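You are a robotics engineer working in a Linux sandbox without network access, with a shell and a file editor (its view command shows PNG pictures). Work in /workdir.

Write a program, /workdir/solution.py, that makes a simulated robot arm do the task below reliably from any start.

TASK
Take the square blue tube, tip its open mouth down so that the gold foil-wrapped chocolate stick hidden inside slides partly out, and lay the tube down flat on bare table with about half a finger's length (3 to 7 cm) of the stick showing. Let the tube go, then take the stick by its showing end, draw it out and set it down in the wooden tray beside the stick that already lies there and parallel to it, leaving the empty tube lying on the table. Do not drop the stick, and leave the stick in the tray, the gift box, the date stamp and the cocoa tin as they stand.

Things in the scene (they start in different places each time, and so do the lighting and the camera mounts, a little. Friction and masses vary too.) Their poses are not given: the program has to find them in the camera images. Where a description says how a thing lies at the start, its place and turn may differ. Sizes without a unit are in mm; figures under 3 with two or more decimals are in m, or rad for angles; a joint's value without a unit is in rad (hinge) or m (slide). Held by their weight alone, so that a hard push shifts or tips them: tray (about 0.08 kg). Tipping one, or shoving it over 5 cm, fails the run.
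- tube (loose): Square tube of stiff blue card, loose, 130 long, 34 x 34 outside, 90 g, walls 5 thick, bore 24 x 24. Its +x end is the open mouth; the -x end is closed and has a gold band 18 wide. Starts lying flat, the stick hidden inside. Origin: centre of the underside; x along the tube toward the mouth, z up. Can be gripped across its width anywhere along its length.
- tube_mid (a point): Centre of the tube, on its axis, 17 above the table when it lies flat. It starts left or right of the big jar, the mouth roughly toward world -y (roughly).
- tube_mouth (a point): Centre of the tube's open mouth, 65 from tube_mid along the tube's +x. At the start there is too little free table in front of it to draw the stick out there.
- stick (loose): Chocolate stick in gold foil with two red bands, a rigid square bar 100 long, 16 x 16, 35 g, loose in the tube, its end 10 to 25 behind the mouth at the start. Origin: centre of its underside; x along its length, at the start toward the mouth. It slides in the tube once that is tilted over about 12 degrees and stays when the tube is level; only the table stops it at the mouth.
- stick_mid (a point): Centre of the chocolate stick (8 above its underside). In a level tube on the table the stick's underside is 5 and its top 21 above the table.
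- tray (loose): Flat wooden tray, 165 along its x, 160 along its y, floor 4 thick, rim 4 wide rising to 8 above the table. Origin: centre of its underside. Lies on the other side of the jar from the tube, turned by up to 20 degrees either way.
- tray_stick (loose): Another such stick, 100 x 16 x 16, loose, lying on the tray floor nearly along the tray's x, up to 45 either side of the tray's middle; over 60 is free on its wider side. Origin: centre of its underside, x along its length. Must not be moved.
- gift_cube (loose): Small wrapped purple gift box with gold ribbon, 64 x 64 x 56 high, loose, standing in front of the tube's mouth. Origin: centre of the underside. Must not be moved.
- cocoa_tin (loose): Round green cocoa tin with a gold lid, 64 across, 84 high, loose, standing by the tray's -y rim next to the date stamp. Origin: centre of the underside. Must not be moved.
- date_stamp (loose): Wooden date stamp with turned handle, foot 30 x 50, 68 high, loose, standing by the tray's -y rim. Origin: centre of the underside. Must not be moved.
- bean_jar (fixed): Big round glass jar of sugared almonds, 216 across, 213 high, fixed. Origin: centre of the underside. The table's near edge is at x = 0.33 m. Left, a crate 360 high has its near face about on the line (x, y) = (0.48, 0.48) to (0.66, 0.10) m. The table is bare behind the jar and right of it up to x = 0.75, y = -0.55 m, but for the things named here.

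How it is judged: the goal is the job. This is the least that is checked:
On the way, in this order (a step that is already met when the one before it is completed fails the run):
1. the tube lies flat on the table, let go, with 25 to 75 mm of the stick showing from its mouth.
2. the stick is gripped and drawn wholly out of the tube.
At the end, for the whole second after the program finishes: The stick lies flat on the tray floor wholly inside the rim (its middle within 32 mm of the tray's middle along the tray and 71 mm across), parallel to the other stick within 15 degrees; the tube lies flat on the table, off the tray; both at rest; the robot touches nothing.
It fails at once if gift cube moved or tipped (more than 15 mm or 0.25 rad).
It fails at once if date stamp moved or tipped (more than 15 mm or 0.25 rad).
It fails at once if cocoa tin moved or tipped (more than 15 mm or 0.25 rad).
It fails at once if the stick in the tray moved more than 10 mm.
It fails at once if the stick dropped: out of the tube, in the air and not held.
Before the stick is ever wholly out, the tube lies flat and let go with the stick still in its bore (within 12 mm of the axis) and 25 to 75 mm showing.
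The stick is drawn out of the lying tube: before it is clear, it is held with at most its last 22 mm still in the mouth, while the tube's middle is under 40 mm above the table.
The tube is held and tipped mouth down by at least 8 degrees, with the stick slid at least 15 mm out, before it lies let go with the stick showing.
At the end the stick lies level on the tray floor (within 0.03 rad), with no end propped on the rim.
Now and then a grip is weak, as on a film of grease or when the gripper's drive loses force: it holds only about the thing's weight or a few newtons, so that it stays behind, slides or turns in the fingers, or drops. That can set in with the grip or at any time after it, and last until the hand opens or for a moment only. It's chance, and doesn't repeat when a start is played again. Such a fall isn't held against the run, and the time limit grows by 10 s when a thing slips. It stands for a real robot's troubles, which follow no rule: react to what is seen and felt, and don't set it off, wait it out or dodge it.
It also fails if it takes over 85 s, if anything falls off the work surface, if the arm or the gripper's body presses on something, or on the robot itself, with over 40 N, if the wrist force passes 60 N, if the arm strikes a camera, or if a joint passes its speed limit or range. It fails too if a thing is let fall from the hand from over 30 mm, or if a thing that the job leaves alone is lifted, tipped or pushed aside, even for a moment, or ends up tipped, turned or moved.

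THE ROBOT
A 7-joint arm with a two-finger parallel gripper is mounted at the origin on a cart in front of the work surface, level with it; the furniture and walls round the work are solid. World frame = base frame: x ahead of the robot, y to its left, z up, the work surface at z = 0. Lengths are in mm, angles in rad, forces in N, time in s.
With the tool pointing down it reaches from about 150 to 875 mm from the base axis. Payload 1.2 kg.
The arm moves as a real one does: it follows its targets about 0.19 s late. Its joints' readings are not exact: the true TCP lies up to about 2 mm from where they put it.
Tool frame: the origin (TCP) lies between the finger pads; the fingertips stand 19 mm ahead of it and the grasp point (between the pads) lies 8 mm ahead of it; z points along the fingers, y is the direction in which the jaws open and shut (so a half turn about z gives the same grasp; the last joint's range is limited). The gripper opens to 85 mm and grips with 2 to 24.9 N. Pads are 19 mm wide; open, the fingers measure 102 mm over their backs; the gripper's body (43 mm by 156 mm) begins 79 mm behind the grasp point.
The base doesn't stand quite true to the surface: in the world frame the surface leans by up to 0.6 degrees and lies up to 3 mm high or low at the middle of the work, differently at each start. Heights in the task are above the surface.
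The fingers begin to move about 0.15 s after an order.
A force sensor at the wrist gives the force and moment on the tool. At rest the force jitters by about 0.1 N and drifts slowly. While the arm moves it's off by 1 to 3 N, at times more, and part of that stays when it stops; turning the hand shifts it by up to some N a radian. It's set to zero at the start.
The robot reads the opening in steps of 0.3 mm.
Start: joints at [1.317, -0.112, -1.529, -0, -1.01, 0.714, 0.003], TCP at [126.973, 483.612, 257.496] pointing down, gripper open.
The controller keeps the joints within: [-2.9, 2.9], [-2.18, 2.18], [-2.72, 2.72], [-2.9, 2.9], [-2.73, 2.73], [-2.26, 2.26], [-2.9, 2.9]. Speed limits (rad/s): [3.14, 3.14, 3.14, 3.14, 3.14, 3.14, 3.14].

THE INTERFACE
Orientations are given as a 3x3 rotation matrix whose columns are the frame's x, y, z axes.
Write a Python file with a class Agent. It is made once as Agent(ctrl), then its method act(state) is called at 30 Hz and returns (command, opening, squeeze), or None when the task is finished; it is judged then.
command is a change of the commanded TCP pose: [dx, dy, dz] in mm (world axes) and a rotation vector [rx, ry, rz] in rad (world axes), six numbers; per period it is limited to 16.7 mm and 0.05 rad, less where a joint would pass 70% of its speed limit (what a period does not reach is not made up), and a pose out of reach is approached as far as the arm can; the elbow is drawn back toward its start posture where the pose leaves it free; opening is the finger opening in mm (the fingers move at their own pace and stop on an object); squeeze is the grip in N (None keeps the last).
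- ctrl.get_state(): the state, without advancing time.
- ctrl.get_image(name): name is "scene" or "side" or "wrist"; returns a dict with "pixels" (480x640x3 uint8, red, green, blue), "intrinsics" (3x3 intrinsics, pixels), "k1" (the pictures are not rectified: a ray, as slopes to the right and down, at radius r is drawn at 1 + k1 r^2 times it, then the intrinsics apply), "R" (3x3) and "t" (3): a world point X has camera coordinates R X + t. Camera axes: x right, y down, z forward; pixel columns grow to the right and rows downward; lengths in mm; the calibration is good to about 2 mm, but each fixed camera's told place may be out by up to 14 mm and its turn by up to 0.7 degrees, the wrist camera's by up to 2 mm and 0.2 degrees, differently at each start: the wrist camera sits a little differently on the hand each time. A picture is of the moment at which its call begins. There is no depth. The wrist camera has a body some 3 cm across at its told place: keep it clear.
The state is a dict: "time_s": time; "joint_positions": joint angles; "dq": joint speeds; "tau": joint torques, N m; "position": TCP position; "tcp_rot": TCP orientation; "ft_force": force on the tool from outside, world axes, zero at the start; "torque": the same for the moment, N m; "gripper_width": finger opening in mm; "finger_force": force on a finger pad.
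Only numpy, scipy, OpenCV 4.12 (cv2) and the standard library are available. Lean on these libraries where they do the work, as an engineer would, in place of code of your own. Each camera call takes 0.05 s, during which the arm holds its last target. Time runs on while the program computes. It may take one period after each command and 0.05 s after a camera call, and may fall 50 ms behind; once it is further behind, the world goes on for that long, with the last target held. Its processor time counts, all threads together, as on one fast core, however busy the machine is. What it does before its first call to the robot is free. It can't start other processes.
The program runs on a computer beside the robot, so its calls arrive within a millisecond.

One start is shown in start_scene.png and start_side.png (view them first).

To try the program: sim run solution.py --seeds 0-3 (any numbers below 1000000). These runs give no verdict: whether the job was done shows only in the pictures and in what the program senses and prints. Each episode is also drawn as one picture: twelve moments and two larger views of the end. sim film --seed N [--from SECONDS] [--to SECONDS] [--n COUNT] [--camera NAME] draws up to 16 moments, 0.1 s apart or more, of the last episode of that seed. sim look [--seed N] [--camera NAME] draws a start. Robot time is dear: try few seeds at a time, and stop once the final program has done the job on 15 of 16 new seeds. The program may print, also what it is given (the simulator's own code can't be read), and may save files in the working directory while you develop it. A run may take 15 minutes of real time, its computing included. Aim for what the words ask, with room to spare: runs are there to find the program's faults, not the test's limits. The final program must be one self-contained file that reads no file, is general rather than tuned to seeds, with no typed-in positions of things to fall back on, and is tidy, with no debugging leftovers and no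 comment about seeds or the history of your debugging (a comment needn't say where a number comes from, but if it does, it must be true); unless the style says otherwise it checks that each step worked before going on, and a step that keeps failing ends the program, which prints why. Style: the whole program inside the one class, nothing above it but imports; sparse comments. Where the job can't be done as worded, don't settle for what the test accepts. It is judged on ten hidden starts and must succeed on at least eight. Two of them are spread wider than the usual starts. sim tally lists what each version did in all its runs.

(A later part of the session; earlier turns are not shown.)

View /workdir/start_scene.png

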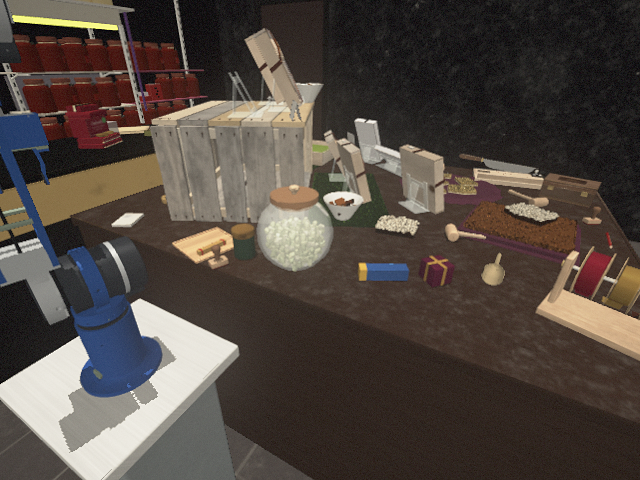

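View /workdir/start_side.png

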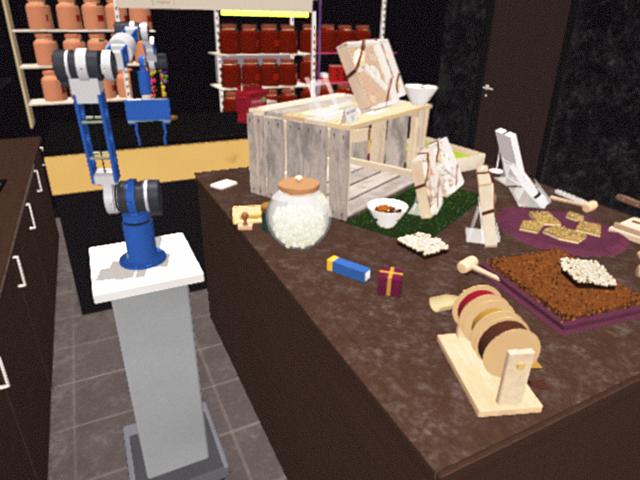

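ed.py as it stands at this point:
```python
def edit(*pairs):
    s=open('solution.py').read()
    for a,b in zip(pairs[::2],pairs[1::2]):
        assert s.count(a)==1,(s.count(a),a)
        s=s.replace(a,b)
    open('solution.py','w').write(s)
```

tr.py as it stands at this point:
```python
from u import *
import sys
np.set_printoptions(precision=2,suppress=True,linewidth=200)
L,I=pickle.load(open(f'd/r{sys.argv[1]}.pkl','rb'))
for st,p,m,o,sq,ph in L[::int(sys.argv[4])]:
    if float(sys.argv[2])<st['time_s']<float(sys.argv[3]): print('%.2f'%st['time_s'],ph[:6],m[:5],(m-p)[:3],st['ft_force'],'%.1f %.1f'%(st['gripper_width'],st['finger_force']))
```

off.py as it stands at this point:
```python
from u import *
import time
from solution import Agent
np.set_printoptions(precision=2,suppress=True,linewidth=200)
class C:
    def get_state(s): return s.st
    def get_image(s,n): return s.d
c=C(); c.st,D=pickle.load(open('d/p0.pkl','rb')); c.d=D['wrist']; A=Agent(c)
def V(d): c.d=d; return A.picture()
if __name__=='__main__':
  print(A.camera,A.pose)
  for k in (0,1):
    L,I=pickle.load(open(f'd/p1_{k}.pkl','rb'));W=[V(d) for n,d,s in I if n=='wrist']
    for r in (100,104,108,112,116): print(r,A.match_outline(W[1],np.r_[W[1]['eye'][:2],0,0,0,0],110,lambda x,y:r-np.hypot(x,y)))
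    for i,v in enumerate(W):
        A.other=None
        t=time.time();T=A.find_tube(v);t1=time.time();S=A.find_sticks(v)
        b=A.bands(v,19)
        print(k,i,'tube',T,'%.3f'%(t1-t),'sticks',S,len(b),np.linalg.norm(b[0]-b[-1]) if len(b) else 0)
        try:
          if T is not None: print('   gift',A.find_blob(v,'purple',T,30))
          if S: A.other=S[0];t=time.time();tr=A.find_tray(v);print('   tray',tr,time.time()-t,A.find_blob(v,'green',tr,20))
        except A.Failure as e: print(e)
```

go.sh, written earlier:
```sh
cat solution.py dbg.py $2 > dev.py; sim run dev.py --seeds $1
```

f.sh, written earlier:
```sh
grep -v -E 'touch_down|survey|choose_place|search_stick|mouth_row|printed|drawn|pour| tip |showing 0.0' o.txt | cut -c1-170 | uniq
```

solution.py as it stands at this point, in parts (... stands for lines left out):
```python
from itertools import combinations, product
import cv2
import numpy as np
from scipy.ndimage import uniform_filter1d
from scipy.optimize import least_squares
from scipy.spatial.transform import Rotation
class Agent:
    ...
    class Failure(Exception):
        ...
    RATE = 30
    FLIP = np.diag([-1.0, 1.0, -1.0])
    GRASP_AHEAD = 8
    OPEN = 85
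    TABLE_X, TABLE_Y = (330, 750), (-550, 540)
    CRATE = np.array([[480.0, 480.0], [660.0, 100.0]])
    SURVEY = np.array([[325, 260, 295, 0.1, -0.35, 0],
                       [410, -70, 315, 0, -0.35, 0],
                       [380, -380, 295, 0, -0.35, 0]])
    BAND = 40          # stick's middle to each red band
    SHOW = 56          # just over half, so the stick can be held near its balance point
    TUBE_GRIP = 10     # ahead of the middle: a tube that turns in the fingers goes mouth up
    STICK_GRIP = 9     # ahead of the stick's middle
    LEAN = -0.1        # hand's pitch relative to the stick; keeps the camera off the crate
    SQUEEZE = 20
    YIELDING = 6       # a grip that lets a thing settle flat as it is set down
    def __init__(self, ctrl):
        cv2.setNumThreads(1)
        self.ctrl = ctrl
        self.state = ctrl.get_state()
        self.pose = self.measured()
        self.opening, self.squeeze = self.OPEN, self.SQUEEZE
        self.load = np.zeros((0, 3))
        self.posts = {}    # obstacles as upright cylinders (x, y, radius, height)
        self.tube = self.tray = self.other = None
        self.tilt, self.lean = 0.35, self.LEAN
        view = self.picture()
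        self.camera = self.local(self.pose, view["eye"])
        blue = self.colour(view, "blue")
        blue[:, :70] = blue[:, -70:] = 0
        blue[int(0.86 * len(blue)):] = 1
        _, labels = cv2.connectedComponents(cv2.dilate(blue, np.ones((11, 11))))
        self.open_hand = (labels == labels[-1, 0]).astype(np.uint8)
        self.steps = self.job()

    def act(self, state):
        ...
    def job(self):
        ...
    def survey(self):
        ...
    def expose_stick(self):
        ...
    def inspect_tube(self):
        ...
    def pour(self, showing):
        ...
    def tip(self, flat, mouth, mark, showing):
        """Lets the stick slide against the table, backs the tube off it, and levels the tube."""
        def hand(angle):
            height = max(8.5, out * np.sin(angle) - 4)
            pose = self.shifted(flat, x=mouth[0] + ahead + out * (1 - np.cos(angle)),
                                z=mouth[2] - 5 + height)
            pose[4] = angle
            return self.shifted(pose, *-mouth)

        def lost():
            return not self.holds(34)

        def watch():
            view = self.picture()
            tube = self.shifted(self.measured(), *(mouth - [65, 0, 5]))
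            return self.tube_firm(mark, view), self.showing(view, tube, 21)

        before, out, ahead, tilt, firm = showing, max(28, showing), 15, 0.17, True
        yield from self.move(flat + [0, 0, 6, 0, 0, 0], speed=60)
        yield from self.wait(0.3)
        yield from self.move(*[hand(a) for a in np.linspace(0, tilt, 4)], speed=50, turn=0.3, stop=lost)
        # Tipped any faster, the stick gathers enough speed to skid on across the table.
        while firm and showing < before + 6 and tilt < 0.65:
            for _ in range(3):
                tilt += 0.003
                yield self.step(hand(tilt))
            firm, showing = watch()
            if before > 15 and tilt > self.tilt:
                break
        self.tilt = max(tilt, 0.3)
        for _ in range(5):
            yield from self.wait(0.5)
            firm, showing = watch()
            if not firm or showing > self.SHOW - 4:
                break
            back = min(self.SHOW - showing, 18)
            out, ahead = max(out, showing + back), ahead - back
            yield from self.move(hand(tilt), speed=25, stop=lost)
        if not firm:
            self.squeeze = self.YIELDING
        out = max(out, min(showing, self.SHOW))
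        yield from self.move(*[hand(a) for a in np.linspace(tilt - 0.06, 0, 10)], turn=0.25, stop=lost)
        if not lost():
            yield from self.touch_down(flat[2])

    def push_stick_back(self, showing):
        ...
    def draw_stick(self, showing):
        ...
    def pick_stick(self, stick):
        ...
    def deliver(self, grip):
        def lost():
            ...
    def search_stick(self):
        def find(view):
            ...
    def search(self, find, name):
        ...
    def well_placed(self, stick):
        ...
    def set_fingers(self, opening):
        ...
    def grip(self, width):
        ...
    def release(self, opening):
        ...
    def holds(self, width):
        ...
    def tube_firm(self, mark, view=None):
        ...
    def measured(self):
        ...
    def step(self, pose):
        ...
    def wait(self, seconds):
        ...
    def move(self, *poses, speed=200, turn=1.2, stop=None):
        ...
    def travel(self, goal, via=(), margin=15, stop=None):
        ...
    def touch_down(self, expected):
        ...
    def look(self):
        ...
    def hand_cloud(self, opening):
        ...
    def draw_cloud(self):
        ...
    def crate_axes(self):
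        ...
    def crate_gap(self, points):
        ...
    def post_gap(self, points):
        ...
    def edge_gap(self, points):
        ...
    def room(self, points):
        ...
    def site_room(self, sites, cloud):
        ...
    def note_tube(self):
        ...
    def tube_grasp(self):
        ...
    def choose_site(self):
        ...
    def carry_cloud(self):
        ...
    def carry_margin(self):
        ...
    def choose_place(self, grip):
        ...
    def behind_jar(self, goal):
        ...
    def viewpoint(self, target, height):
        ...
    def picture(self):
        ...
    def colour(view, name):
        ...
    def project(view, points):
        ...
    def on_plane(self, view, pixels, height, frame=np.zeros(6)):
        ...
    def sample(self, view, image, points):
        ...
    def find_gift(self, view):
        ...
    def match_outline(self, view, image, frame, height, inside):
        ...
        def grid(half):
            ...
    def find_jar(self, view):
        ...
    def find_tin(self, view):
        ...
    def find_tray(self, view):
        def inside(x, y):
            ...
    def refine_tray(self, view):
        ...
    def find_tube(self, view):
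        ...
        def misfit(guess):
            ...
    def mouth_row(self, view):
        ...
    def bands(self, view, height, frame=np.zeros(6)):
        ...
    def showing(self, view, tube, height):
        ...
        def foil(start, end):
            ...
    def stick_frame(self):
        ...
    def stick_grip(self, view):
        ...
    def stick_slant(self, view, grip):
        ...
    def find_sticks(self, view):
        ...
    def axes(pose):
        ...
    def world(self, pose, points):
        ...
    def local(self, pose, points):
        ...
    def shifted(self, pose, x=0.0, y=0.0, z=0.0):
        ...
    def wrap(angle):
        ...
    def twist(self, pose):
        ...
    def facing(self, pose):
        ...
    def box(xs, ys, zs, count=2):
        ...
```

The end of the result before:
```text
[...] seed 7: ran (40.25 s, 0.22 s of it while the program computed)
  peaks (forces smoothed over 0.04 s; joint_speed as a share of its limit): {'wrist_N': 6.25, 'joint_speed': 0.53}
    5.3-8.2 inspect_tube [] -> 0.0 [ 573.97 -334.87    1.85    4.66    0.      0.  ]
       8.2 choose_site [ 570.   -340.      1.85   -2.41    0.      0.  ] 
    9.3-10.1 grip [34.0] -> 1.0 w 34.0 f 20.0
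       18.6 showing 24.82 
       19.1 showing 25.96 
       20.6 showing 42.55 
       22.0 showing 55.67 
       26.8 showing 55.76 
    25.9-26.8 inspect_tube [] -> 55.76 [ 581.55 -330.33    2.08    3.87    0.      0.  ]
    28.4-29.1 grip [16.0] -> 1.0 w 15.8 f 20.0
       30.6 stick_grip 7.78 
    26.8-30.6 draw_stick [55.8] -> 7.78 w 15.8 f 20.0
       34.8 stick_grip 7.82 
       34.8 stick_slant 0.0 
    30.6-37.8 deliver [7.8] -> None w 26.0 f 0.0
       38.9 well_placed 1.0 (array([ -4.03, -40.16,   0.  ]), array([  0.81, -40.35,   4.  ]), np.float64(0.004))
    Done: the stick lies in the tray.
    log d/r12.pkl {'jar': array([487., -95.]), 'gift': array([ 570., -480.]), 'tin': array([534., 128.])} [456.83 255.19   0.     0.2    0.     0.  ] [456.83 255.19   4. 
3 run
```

```bash
cd /workdir; python3 - <<'E'
from ed import edit
edit('''        self.tilt = max(tilt, 0.3)
        for _ in range(5):
''','''        before = 0
        for _ in range(6):
''','if before > 15 and tilt > self.tilt:','if before > 15 and tilt > 0.35:',
'self.tilt, self.lean = 0.35, self.LEAN','self.lean = self.LEAN',
'''            back = min(self.SHOW - showing, 18)
            out, ahead = max(out, showing + back), ahead - back
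            yield from self.move(hand(tilt), speed=25, stop=lost)
''','''            if showing < before + 3:
                tilt = min(tilt + 0.04, 0.65)
            else:
                back = min(self.SHOW - showing, 18)
                before, out, ahead = showing, max(out, showing + back), ahead - back
            yield from self.move(hand(tilt), speed=25, turn=0.08, stop=lost)
''')
E
cat > inj.py <<'E'

Dbg=Agent
class Agent(Dbg):
    t0=None;done=False
    def act(s,st):
        r=super().act(st)
        if r is None: return r
        t=st['time_s']
        if s.t0 is None and s.ph==PH and s.opening==0: s.t0=t
        if s.t0 and not s.done and t>s.t0+DT:
            if s.opening>0 or t>s.t0+DT+.5: s.done=True
            else: return r[0],W,r[2]
        return r
E
(cat inj.py; echo "PH,DT,W='deliver',1.9,30") > iC.py
(cat inj.py; echo "PH,DT,W='tip',5.0,50") > iB.py
cat > iD.py <<'E'

Dbg=Agent
class Agent(Dbg):
    def tip(s,*a):
        s.SHOW=76
        yield from super().tip(*a)
        s.SHOW=56
E
(cat inj.py | sed 's/Dbg/Dbg2/'; echo "PH,DT,W='deliver',3.9,30") >> iD.py
(sh go.sh 8 iC.py; sh go.sh 9 iB.py; sh go.sh 12 iD.py) > o.txt; sh f.sh; grep drawn o.txt
```

```text
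seed 8: ran (36.91 s, 0.16 s of it while the program computed)
  peaks (forces smoothed over 0.04 s; joint_speed as a share of its limit): {'wrist_N': 7.34, 'joint_speed': 0.63}
    5.3-8.4 inspect_tube [] -> 0.0 [404.29 248.75   0.65   5.02   0.     0.  ]
       8.4 choose_site [420.   365.     0.65  -1.26   0.     0.  ] 
    9.5-10.2 grip [34.0] -> 1.0 w 34.0 f 20.0
       18.5 showing 8.9 
       19.1 showing 24.51 
       20.6 showing 41.79 
       22.0 showing 56.61 
       26.8 showing 57.73 
    25.9-26.8 inspect_tube [] -> 57.73 [415.97 380.25   0.68   5.02   0.     0.  ]
    28.4-29.1 grip [16.0] -> 1.0 w 15.8 f 19.9
       30.6 stick_grip 7.86 
    26.8-30.6 draw_stick [57.7] -> 7.86 w 15.8 f 19.9
    30.6-32.8 deliver [7.9] -> None w 27.7 f 0.0
       33.9 well_placed 0.0 (array([112.48, 425.41,   0.  ]), array([123.4 , 448.57,   4.  ]), np.float64(-0.804))
       35.6 well_placed 0.0 (array([111.89, 425.7 ,   0.  ]), array([122.83, 448.88,   4.  ]), np.float64(-0.805))
    Stopped: the stick lies where the hand cannot get at it.
    log d/r13.pkl {'jar': array([486., -96.]), 'gift': array([447., 113.]), 'tin': array([ 541., -518.])} [ 508.99 -373.93    0.     -0.11    0.      0.  ] [ 506.07 -345.
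1 run
seed 9: ran (24.13 s, 0.17 s of it while the program computed)
  peaks (forces smoothed over 0.04 s; joint_speed as a share of its limit): {'wrist_N': 17.57, 'joint_speed': 0.54}
    5.3-7.9 inspect_tube [] -> 0.0 [ 521.49 -267.19    0.91    4.93    0.      0.  ]
       7.9 choose_site [ 450.   -295.      0.91   -1.61    0.      0.  ] 
    9.0-9.8 grip [34.0] -> 1.0 w 34.0 f 19.9
    Stopped: no surface was felt under the hand.
    log d/r14.pkl {'jar': array([488., -96.]), 'gift': array([ 550., -409.]), 'tin': array([549., 119.])} [456.62 231.88   0.     0.28   0.     0.  ] [450.28 275.83   4. 
1 run
seed 12: ran (46.99 s, 0.21 s of it while the program computed)
  peaks (forces smoothed over 0.04 s; joint_speed as a share of its limit): {'wrist_N': 7.83, 'joint_speed': 0.5}
    5.3-8.4 inspect_tube [] -> 0.0 [ 457.25 -465.59    3.97    4.38    0.      0.  ]
       8.4 choose_site [ 465.   -340.      3.97   -1.9     0.      0.  ] 
    9.5-10.2 grip [34.0] -> 1.0 w 34.0 f 20.0
       19.5 showing 16.34 
       20.0 showing 21.96 
       21.6 showing 39.07 
       23.1 showing 57.36 
       24.7 showing 75.89 
       29.6 showing 75.3 
    28.7-29.6 inspect_tube [] -> 75.3 [ 476.1  -303.84    3.23    4.38    0.      0.  ]
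    29.6-34.0 push_stick_back [75.3] -> None w 4.0 f 0.0
       36.0 showing 55.21 
    34.0-36.0 inspect_tube [] -> 55.21 [ 476.09 -304.13    4.15    4.38    0.      0.  ]
    37.6-38.3 grip [16.0] -> 1.0 w 15.8 f 20.0
       39.8 stick_grip 8.4 
    36.0-39.8 draw_stick [55.2] -> 8.4 w 15.8 f 20.0
       43.9 stick_grip 6.65 
       43.9 stick_slant 0.0 
    39.8-44.6 deliver [8.4] -> None w 26.0 f 0.0
       45.6 well_placed 1.0 (array([ 8.98, 70.62,  0.  ]), array([ 4.98, 62.62,  4.  ]), np.float64(-0.022))
    Done: the stick lies in the tray.
    log d/r15.pkl {'jar': array([487., -94.]), 'gift': array([ 405., -602.]), 'tin': array([458., 111.])} [437.4  258.45   0.    -0.28   0.     0.  ] [431.32 251.89   4. 
1 run
seed 8 drawn, picture: /workdir/pics/film_17_8.png
seed 9 drawn, picture: /workdir/pics/film_18_9.png
seed 12 drawn, picture: /workdir/pics/film_19_12.png
```

```bash
cd /workdir; python3 tr.py 14 17.5 23 4; python3 - <<'E'
from off import *
O=[]
for n,ts in ((13,(33.9,35.6)),(14,(7.9,30)),(15,(43.9,45.6))):
    L,I=pickle.load(open(f'd/r{n}.pkl','rb'))
    for t in ts:
        i=min(I,key=lambda i:abs(i[0]-t));O.append(i[2]['pixels'][...,::-1])
cv2.imwrite('m.png',np.vstack([np.hstack(O[k:k+3]) for k in (0,3)]))
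E
python3 tr.py 4 27 31.3 5; python3 tr.py 12 30.6 35 5
```

View /workdir/m.png

```text
17.60 tip [ 447.94 -325.6    38.95   -1.61    0.33] [-0.6   3.49 -1.58] [-2.32 -0.13 -1.05] 34.0 20.0
17.78 tip [ 447.9  -326.04   39.45   -1.61    0.34] [-0.61  3.53 -1.65] [-2.15 -0.21 -0.84] 34.0 20.0
17.97 tip [ 447.89 -326.36   40.     -1.61    0.35] [-0.61  3.7  -1.66] [-2.25  0.27 -1.02] 34.0 20.0
18.20 tip [ 447.88 -326.78   40.74   -1.61    0.36] [-0.6   3.79 -1.48] [-2.35  0.21 -1.33] 34.0 20.0
18.38 tip [ 448.14 -327.37   41.78   -1.61    0.37] [-0.33  3.33 -0.58] [-2.46  0.11  0.1 ] 48.4 0.0
18.52 tip [ 447.92 -327.41   41.71   -1.61    0.38] [-0.55  3.29 -0.65] [-2.17 -0.05 -0.32] 49.8 0.0
18.65 tip [ 447.88 -327.36   41.67   -1.61    0.38] [-0.58  3.33 -0.69] [-2.18  0.08 -0.41] 50.1 0.0
18.78 tip [ 447.86 -327.29   41.61   -1.61    0.38] [-0.6   3.4  -0.75] [-1.99 -0.03 -0.39] 39.9 0.0
18.97 tip [ 448.06 -327.38   41.63   -1.61    0.38] [-0.43  2.95 -0.3 ] [-2.06 -0.14 -0.6 ] 33.7 6.0
19.10 tip [ 448.11 -327.44   41.47   -1.61    0.38] [-0.41  1.91  0.69] [-2.19  0.43  0.75] 33.7 6.0
19.23 tip [ 448.11 -328.01   40.63   -1.62    0.36] [-0.47  0.03  1.44] [-2.88 -0.31  1.15] 34.0 6.0
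19.37 tip [ 448.12 -327.58   39.25   -1.62    0.33] [-0.51 -0.75  1.68] [-2.61 -0.63  1.28] 34.0 6.0
19.50 tip [ 448.2  -325.92   37.73   -1.61    0.3 ] [-0.48 -0.22  1.81] [-2.18 -0.61  1.03] 34.0 6.0
19.63 tip [ 448.26 -324.22   36.02   -1.61    0.26] [-0.47  0.43  1.79] [-2.88 -0.5   0.8 ] 34.0 6.0
19.77 tip [ 448.29 -322.95   34.26   -1.61    0.23] [-0.48  0.74  1.74] [-1.85 -0.43  1.42] 34.0 6.0
19.90 tip [ 448.32 -322.04   32.49   -1.61    0.2 ] [-0.48  0.78  1.7 ] [-1.8  -0.49  0.94] 34.0 6.0
20.03 tip [ 448.32 -321.35   30.66   -1.61    0.16] [-0.52  0.7   1.64] [-1.56 -0.12  0.75] 34.0 6.0
20.17 tip [ 448.35 -321.17   30.1    -1.61    0.13] [-0.52  0.18  2.85] [-1.81 -0.31  5.01] 34.0 6.0
20.30 tip [ 448.34 -321.06   29.61   -1.61    0.1 ] [-0.56 -0.31  4.17] [-2.63 -0.36  7.1 ] 34.0 6.0
20.43 tip [ 448.34 -320.95   28.63   -1.61    0.06] [-0.57 -0.65  4.74] [-2.94 -0.08  8.48] 34.0 6.0
20.57 tip [ 448.34 -320.81   27.26   -1.61    0.03] [-0.59 -0.71  4.12] [-3.04 -0.19  8.46] 34.0 6.0
20.70 touch_ [ 448.3  -320.65   26.15   -1.61    0.01] [-0.63 -0.58  3.08] [-2.83 -0.29  8.49] 34.0 6.0
20.83 touch_ [ 448.29 -320.58   25.67   -1.61    0.  ] [-0.63 -0.5   2.6 ] [-3.17 -0.39  8.54] 34.0 6.0
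20.97 touch_ [ 448.33 -320.58   25.59   -1.61    0.  ] [-0.59 -0.51  2.87] [-3.08 -0.31  8.59] 34.0 6.0
21.10 touch_ [ 448.29 -320.57   25.49   -1.61   -0.  ] [-0.64 -0.49  4.17] [-3.11 -0.16  9.2 ] 34.0 6.0
21.23 touch_ [ 448.32 -320.55   25.07   -1.61   -0.  ] [-0.61 -0.48  5.15] [-3.42 -0.14  8.62] 34.0 6.0
21.37 touch_ [ 448.3  -320.54   24.48   -1.61   -0.  ] [-0.63 -0.46  5.96] [-3.66  0.01  8.78] 34.0 6.0
21.50 touch_ [ 448.29 -320.54   23.88   -1.61   -0.  ] [-0.64 -0.46  6.76] [-3.79  0.29  8.96] 34.0 6.0
21.63 touch_ [ 448.3  -320.52   22.74   -1.61   -0.  ] [-0.62 -0.45  7.02] [-3.89  0.31  8.77] 34.0 6.0
21.77 touch_ [ 448.31 -320.53   21.38   -1.61   -0.  ] [-0.62 -0.45  7.07] [-3.77  0.31  8.9 ] 34.0 6.0
21.90 touch_ [ 448.27 -320.52   19.97   -1.61   -0.  ] [-0.65 -0.45  7.05] [-3.48  0.33  8.97] 34.0 6.0
22.03 touch_ [ 448.26 -320.52   18.54   -1.61   -0.  ] [-0.67 -0.44  7.02] [-3.45 -0.    9.19] 34.0 6.0
22.17 touch_ [ 448.25 -320.48   17.13   -1.61   -0.  ] [-0.67 -0.41  7.01] [-3.86  0.26  9.08] 34.0 6.0
22.30 touch_ [ 448.24 -320.47   15.71   -1.61   -0.  ] [-0.68 -0.39  7.  ] [-3.96  0.42  8.66] 34.0 6.0
22.43 touch_ [ 448.23 -320.47   14.28   -1.61   -0.  ] [-0.69 -0.39  6.97] [-3.48  0.26  8.92] 34.0 6.0
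22.57 touch_ [ 448.24 -320.47   12.89   -1.61   -0.  ] [-0.69 -0.4   6.98] [-3.48  0.37  8.9 ] 34.0 6.0
22.70 touch_ [ 448.2  -320.45   11.48   -1.61   -0.  ] [-0.72 -0.38  6.96] [-3.72  0.11  8.78] 34.0 6.0
22.83 touch_ [ 448.22 -320.46   11.15   -1.61   -0.  ] [-0.7  -0.38  7.68] [-4.35  0.61 13.99] 34.0 8.5
27.07 delive [400.03 260.11  22.01  -1.51  -0.01] [ 0.86 -0.79 -0.94] [-1.09  0.06 -0.54] 15.8 20.0
27.23 delive [398.35 261.94  22.77  -1.51  -0.01] [-0.83  1.03 -9.96] [-1.4   0.63 -0.8 ] 15.8 20.0
27.40 delive [395.61 259.2   28.01  -1.51  -0.01] [ -3.57  -1.71 -13.16] [-1.9   0.19 -0.43] 15.8 20.0
27.57 delive [398.65 261.71  37.84  -1.51  -0.01] [-0.52  0.81 -9.63] [-0.98 -0.17 -0.87] 15.8 20.0
27.73 delive [398.07 261.08  45.65  -1.51  -0.01] [ -1.1    0.17 -31.04] [-1.31  1.36 -0.82] 15.8 20.0
27.90 delive [398.58 260.9   69.73  -1.51  -0.01] [ -0.59  -0.01 -60.55] [-1.14  0.76 -0.39] 15.8 20.0
28.07 delive [399.71 261.32 116.45  -1.51  -0.01] [ -1.74   2.69 -73.95] [-1.32 -1.03 -0.18] 15.8 20.0
28.23 delive [402.82 260.03 174.1   -1.5   -0.01] [-16.18  18.99 -54.78] [ 0.07 -0.16  0.65] 15.8 20.0
28.40 delive [415.07 246.35 218.83  -1.47  -0.01] [-38.71  40.14 -24.17] [-0.27  1.38  0.76] 15.8 20.0
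28.57 delive [443.85 216.49 241.46  -1.4   -0.01] [-54.67  55.1   -1.54] [-1.18  0.39  0.03] 15.8 20.0
28.73 delive [484.63 175.34 246.24  -1.31  -0.02] [-55.45  61.11   3.24] [0.48 0.09 0.17] 15.8 20.0
28.90 delive [527.85 129.86 246.93  -1.2   -0.03] [-46.86  67.62   3.93] [-1.72  1.06 -0.68] 15.8 20.0
29.07 delive [564.13  79.08 246.95  -1.09  -0.04] [-38.99  73.19   3.95] [ 0.55 -1.86 -1.22] 15.8 20.0
29.23 delive [594.51  24.02 247.08  -0.98  -0.05] [-35.99  75.23   4.08] [-0.4  -1.76  2.19] 15.8 20.0
29.40 delive [621.32 -32.75 247.22  -0.86  -0.05] [-30.3   76.17   4.22] [-0.05 -0.83  0.18] 15.8 20.0
29.57 delive [643.99 -90.59 247.03  -0.75  -0.06] [-7.03 75.33  4.03] [-0.13 -0.33  0.34] 15.8 20.0
29.73 delive [ 649.74 -148.24  246.58   -0.63   -0.07] [25.96 70.39  3.58] [-0.82  0.65  0.24] 15.8 20.0
29.90 delive [ 632.33 -203.38  247.13   -0.52   -0.08] [52.22 59.95  4.13] [-2.46 -1.54 -1.12] 15.8 20.0
30.07 delive [ 592.97 -251.01  247.37   -0.41   -0.08] [54.43 46.12 13.95] [ 0.03 -1.19 -1.58] 15.8 20.0
30.23 delive [ 549.83 -294.05  241.16   -0.32   -0.09] [34.87 20.69 41.64] [-1.72  0.08  0.52] 15.8 20.0
30.40 delive [ 522.72 -313.57  213.89   -0.25   -0.1 ] [12.59  4.76 68.43] [-1.14 -0.75 -0.06] 15.8 20.0
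30.57 delive [ 512.01 -321.62  168.2    -0.23   -0.1 ] [ 1.87 -3.29 61.15] [-1.22 -1.39 -1.14] 15.8 20.0
30.73 delive [ 510.53 -321.64  126.8    -0.22   -0.1 ] [ 0.4  -3.31 33.8 ] [-1.65 -0.86  0.36] 15.8 20.0
30.90 delive [ 510.28 -320.73  103.06   -0.22   -0.1 ] [ 0.15 -2.4  10.06] [-1.21 -0.95 -0.67] 15.8 20.0
31.07 delive [ 511.38 -319.02   96.42   -0.22   -0.1 ] [ 1.24 -0.69  3.42] [-0.8  -0.49 -0.84] 15.8 20.0
31.28 delive [ 512.16 -317.13   94.33   -0.22   -0.1 ] [-0.4  -0.51  0.67] [-0.98 -0.69 -0.63] 15.8 20.0
30.75 delive [ 477.48 -424.25   21.66   -2.41   -0.01] [-0.51 -0.84 -4.01] [-2.5  -0.34 -0.32] 15.8 20.0
30.92 delive [ 477.98 -422.06   23.69   -2.41   -0.01] [ -0.02   1.35 -13.1 ] [-1.09 -0.86 -0.85] 15.8 20.0
31.08 delive [ 475.83 -420.71   31.6    -2.41   -0.01] [-2.17  2.7  -9.63] [-1.76 -0.76 -1.06] 15.8 20.0
31.25 delive [ 478.57 -423.16   40.07   -2.41   -0.01] [  0.57   0.25 -15.78] [-2.19 -0.71 -0.32] 15.8 20.0
31.42 delive [ 477.   -421.77   51.94   -2.41   -0.01] [ -0.99   1.63 -42.88] [-2.13 -0.29 -0.18] 15.8 20.0
31.58 delive [ 477.95 -422.72   84.85   -2.41   -0.01] [ -7.71  -9.84 -55.8 ] [-1.91 -0.57 -2.05] 15.8 20.0
31.75 delive [ 480.12 -422.29  129.16   -2.39   -0.02] [-26.01 -37.53 -35.89] [-3.74 -2.71 -0.55] 15.8 20.0
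31.92 delive [ 500.72 -395.47  158.75   -2.28   -0.01] [-37.16 -54.31  -9.25] [-1.66  0.5  -0.59] 15.8 20.0
32.08 delive [ 529.   -356.08  168.16   -2.11   -0.02] [-42.23 -60.63   0.16] [-2.55 -0.19  0.58] 15.8 20.0
32.25 delive [ 561.18 -310.53  172.33   -1.92   -0.02] [-43.91 -60.38   4.33] [-1.63 -0.46 -1.65] 15.8 20.0
32.42 delive [ 595.98 -262.71  173.02   -1.71   -0.03] [-41.16 -58.39   5.02] [-1.58 -1.9  -0.15] 15.8 20.0
32.58 delive [ 628.31 -216.44  173.03   -1.51   -0.04] [-28.4  -59.06   5.03] [-2.09 -2.17 -2.07] 15.8 20.0
32.75 delive [ 651.72 -169.45  172.85   -1.31   -0.05] [ -2.82 -59.68   4.85] [ 0.17 -1.5  -0.48] 15.8 20.0
32.92 delive [ 658.76 -122.09  173.2    -1.11   -0.06] [ 22.55 -60.41   5.2 ] [-0.45 -1.26 -0.05] 15.8 20.0
33.08 delive [645.23 -73.37 173.38  -0.91  -0.06] [ 30.77 -61.92   5.38] [-2.1  -1.6   0.45] 15.8 20.0
33.25 delive [624.21 -23.87 173.82  -0.71  -0.07] [ 33.96 -61.91   5.82] [-0.98 -2.23 -0.91] 15.8 20.0
33.42 delive [600.79  25.95 174.01  -0.51  -0.08] [ 37.73 -60.16   6.01] [ 1.22 -1.71 -2.38] 15.8 20.0
33.58 delive [574.42  74.63 174.14  -0.31  -0.08] [ 39.71 -58.99   6.14] [-0.03 -1.39 -0.22] 15.8 20.0
33.75 delive [546.38 122.56 174.22  -0.11  -0.09] [ 40.09 -56.3    8.58] [-0.71 -0.08 -0.5 ] 15.8 20.0
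33.92 delive [518.51 168.37 172.22   0.08  -0.1 ] [ 32.33 -39.84  28.75] [-1.13 -0.44 -2.41] 15.8 20.0
34.08 delive [495.52 201.65 155.6    0.23  -0.1 ] [ 18.16 -17.81  40.98] [-0.5  -0.49 -1.02] 15.8 20.0
34.25 delive [483.36 217.86 129.66   0.3   -0.11] [ 6.15 -1.8  35.28] [-1.3  -0.91  0.57] 15.8 20.0
34.42 delive [479.25 220.15 105.16   0.32  -0.1 ] [ 2.05  0.5  12.16] [ 0.42 -0.57 -1.25] 15.8 20.0
34.58 delive [478.67 220.04  96.44   0.32  -0.1 ] [1.47 0.38 3.44] [-0.4  -0.71 -0.24] 15.8 20.0
34.75 delive [478.54 219.97  94.5    0.32  -0.1 ] [0.01 0.   0.41] [-0.28 -0.99 -0.24] 15.8 20.0
34.97 delive [478.46 219.95  93.26   0.32  -0.1 ] [0.14 0.02 7.31] [-0.33 -1.1   0.16] 15.8 20.0
```

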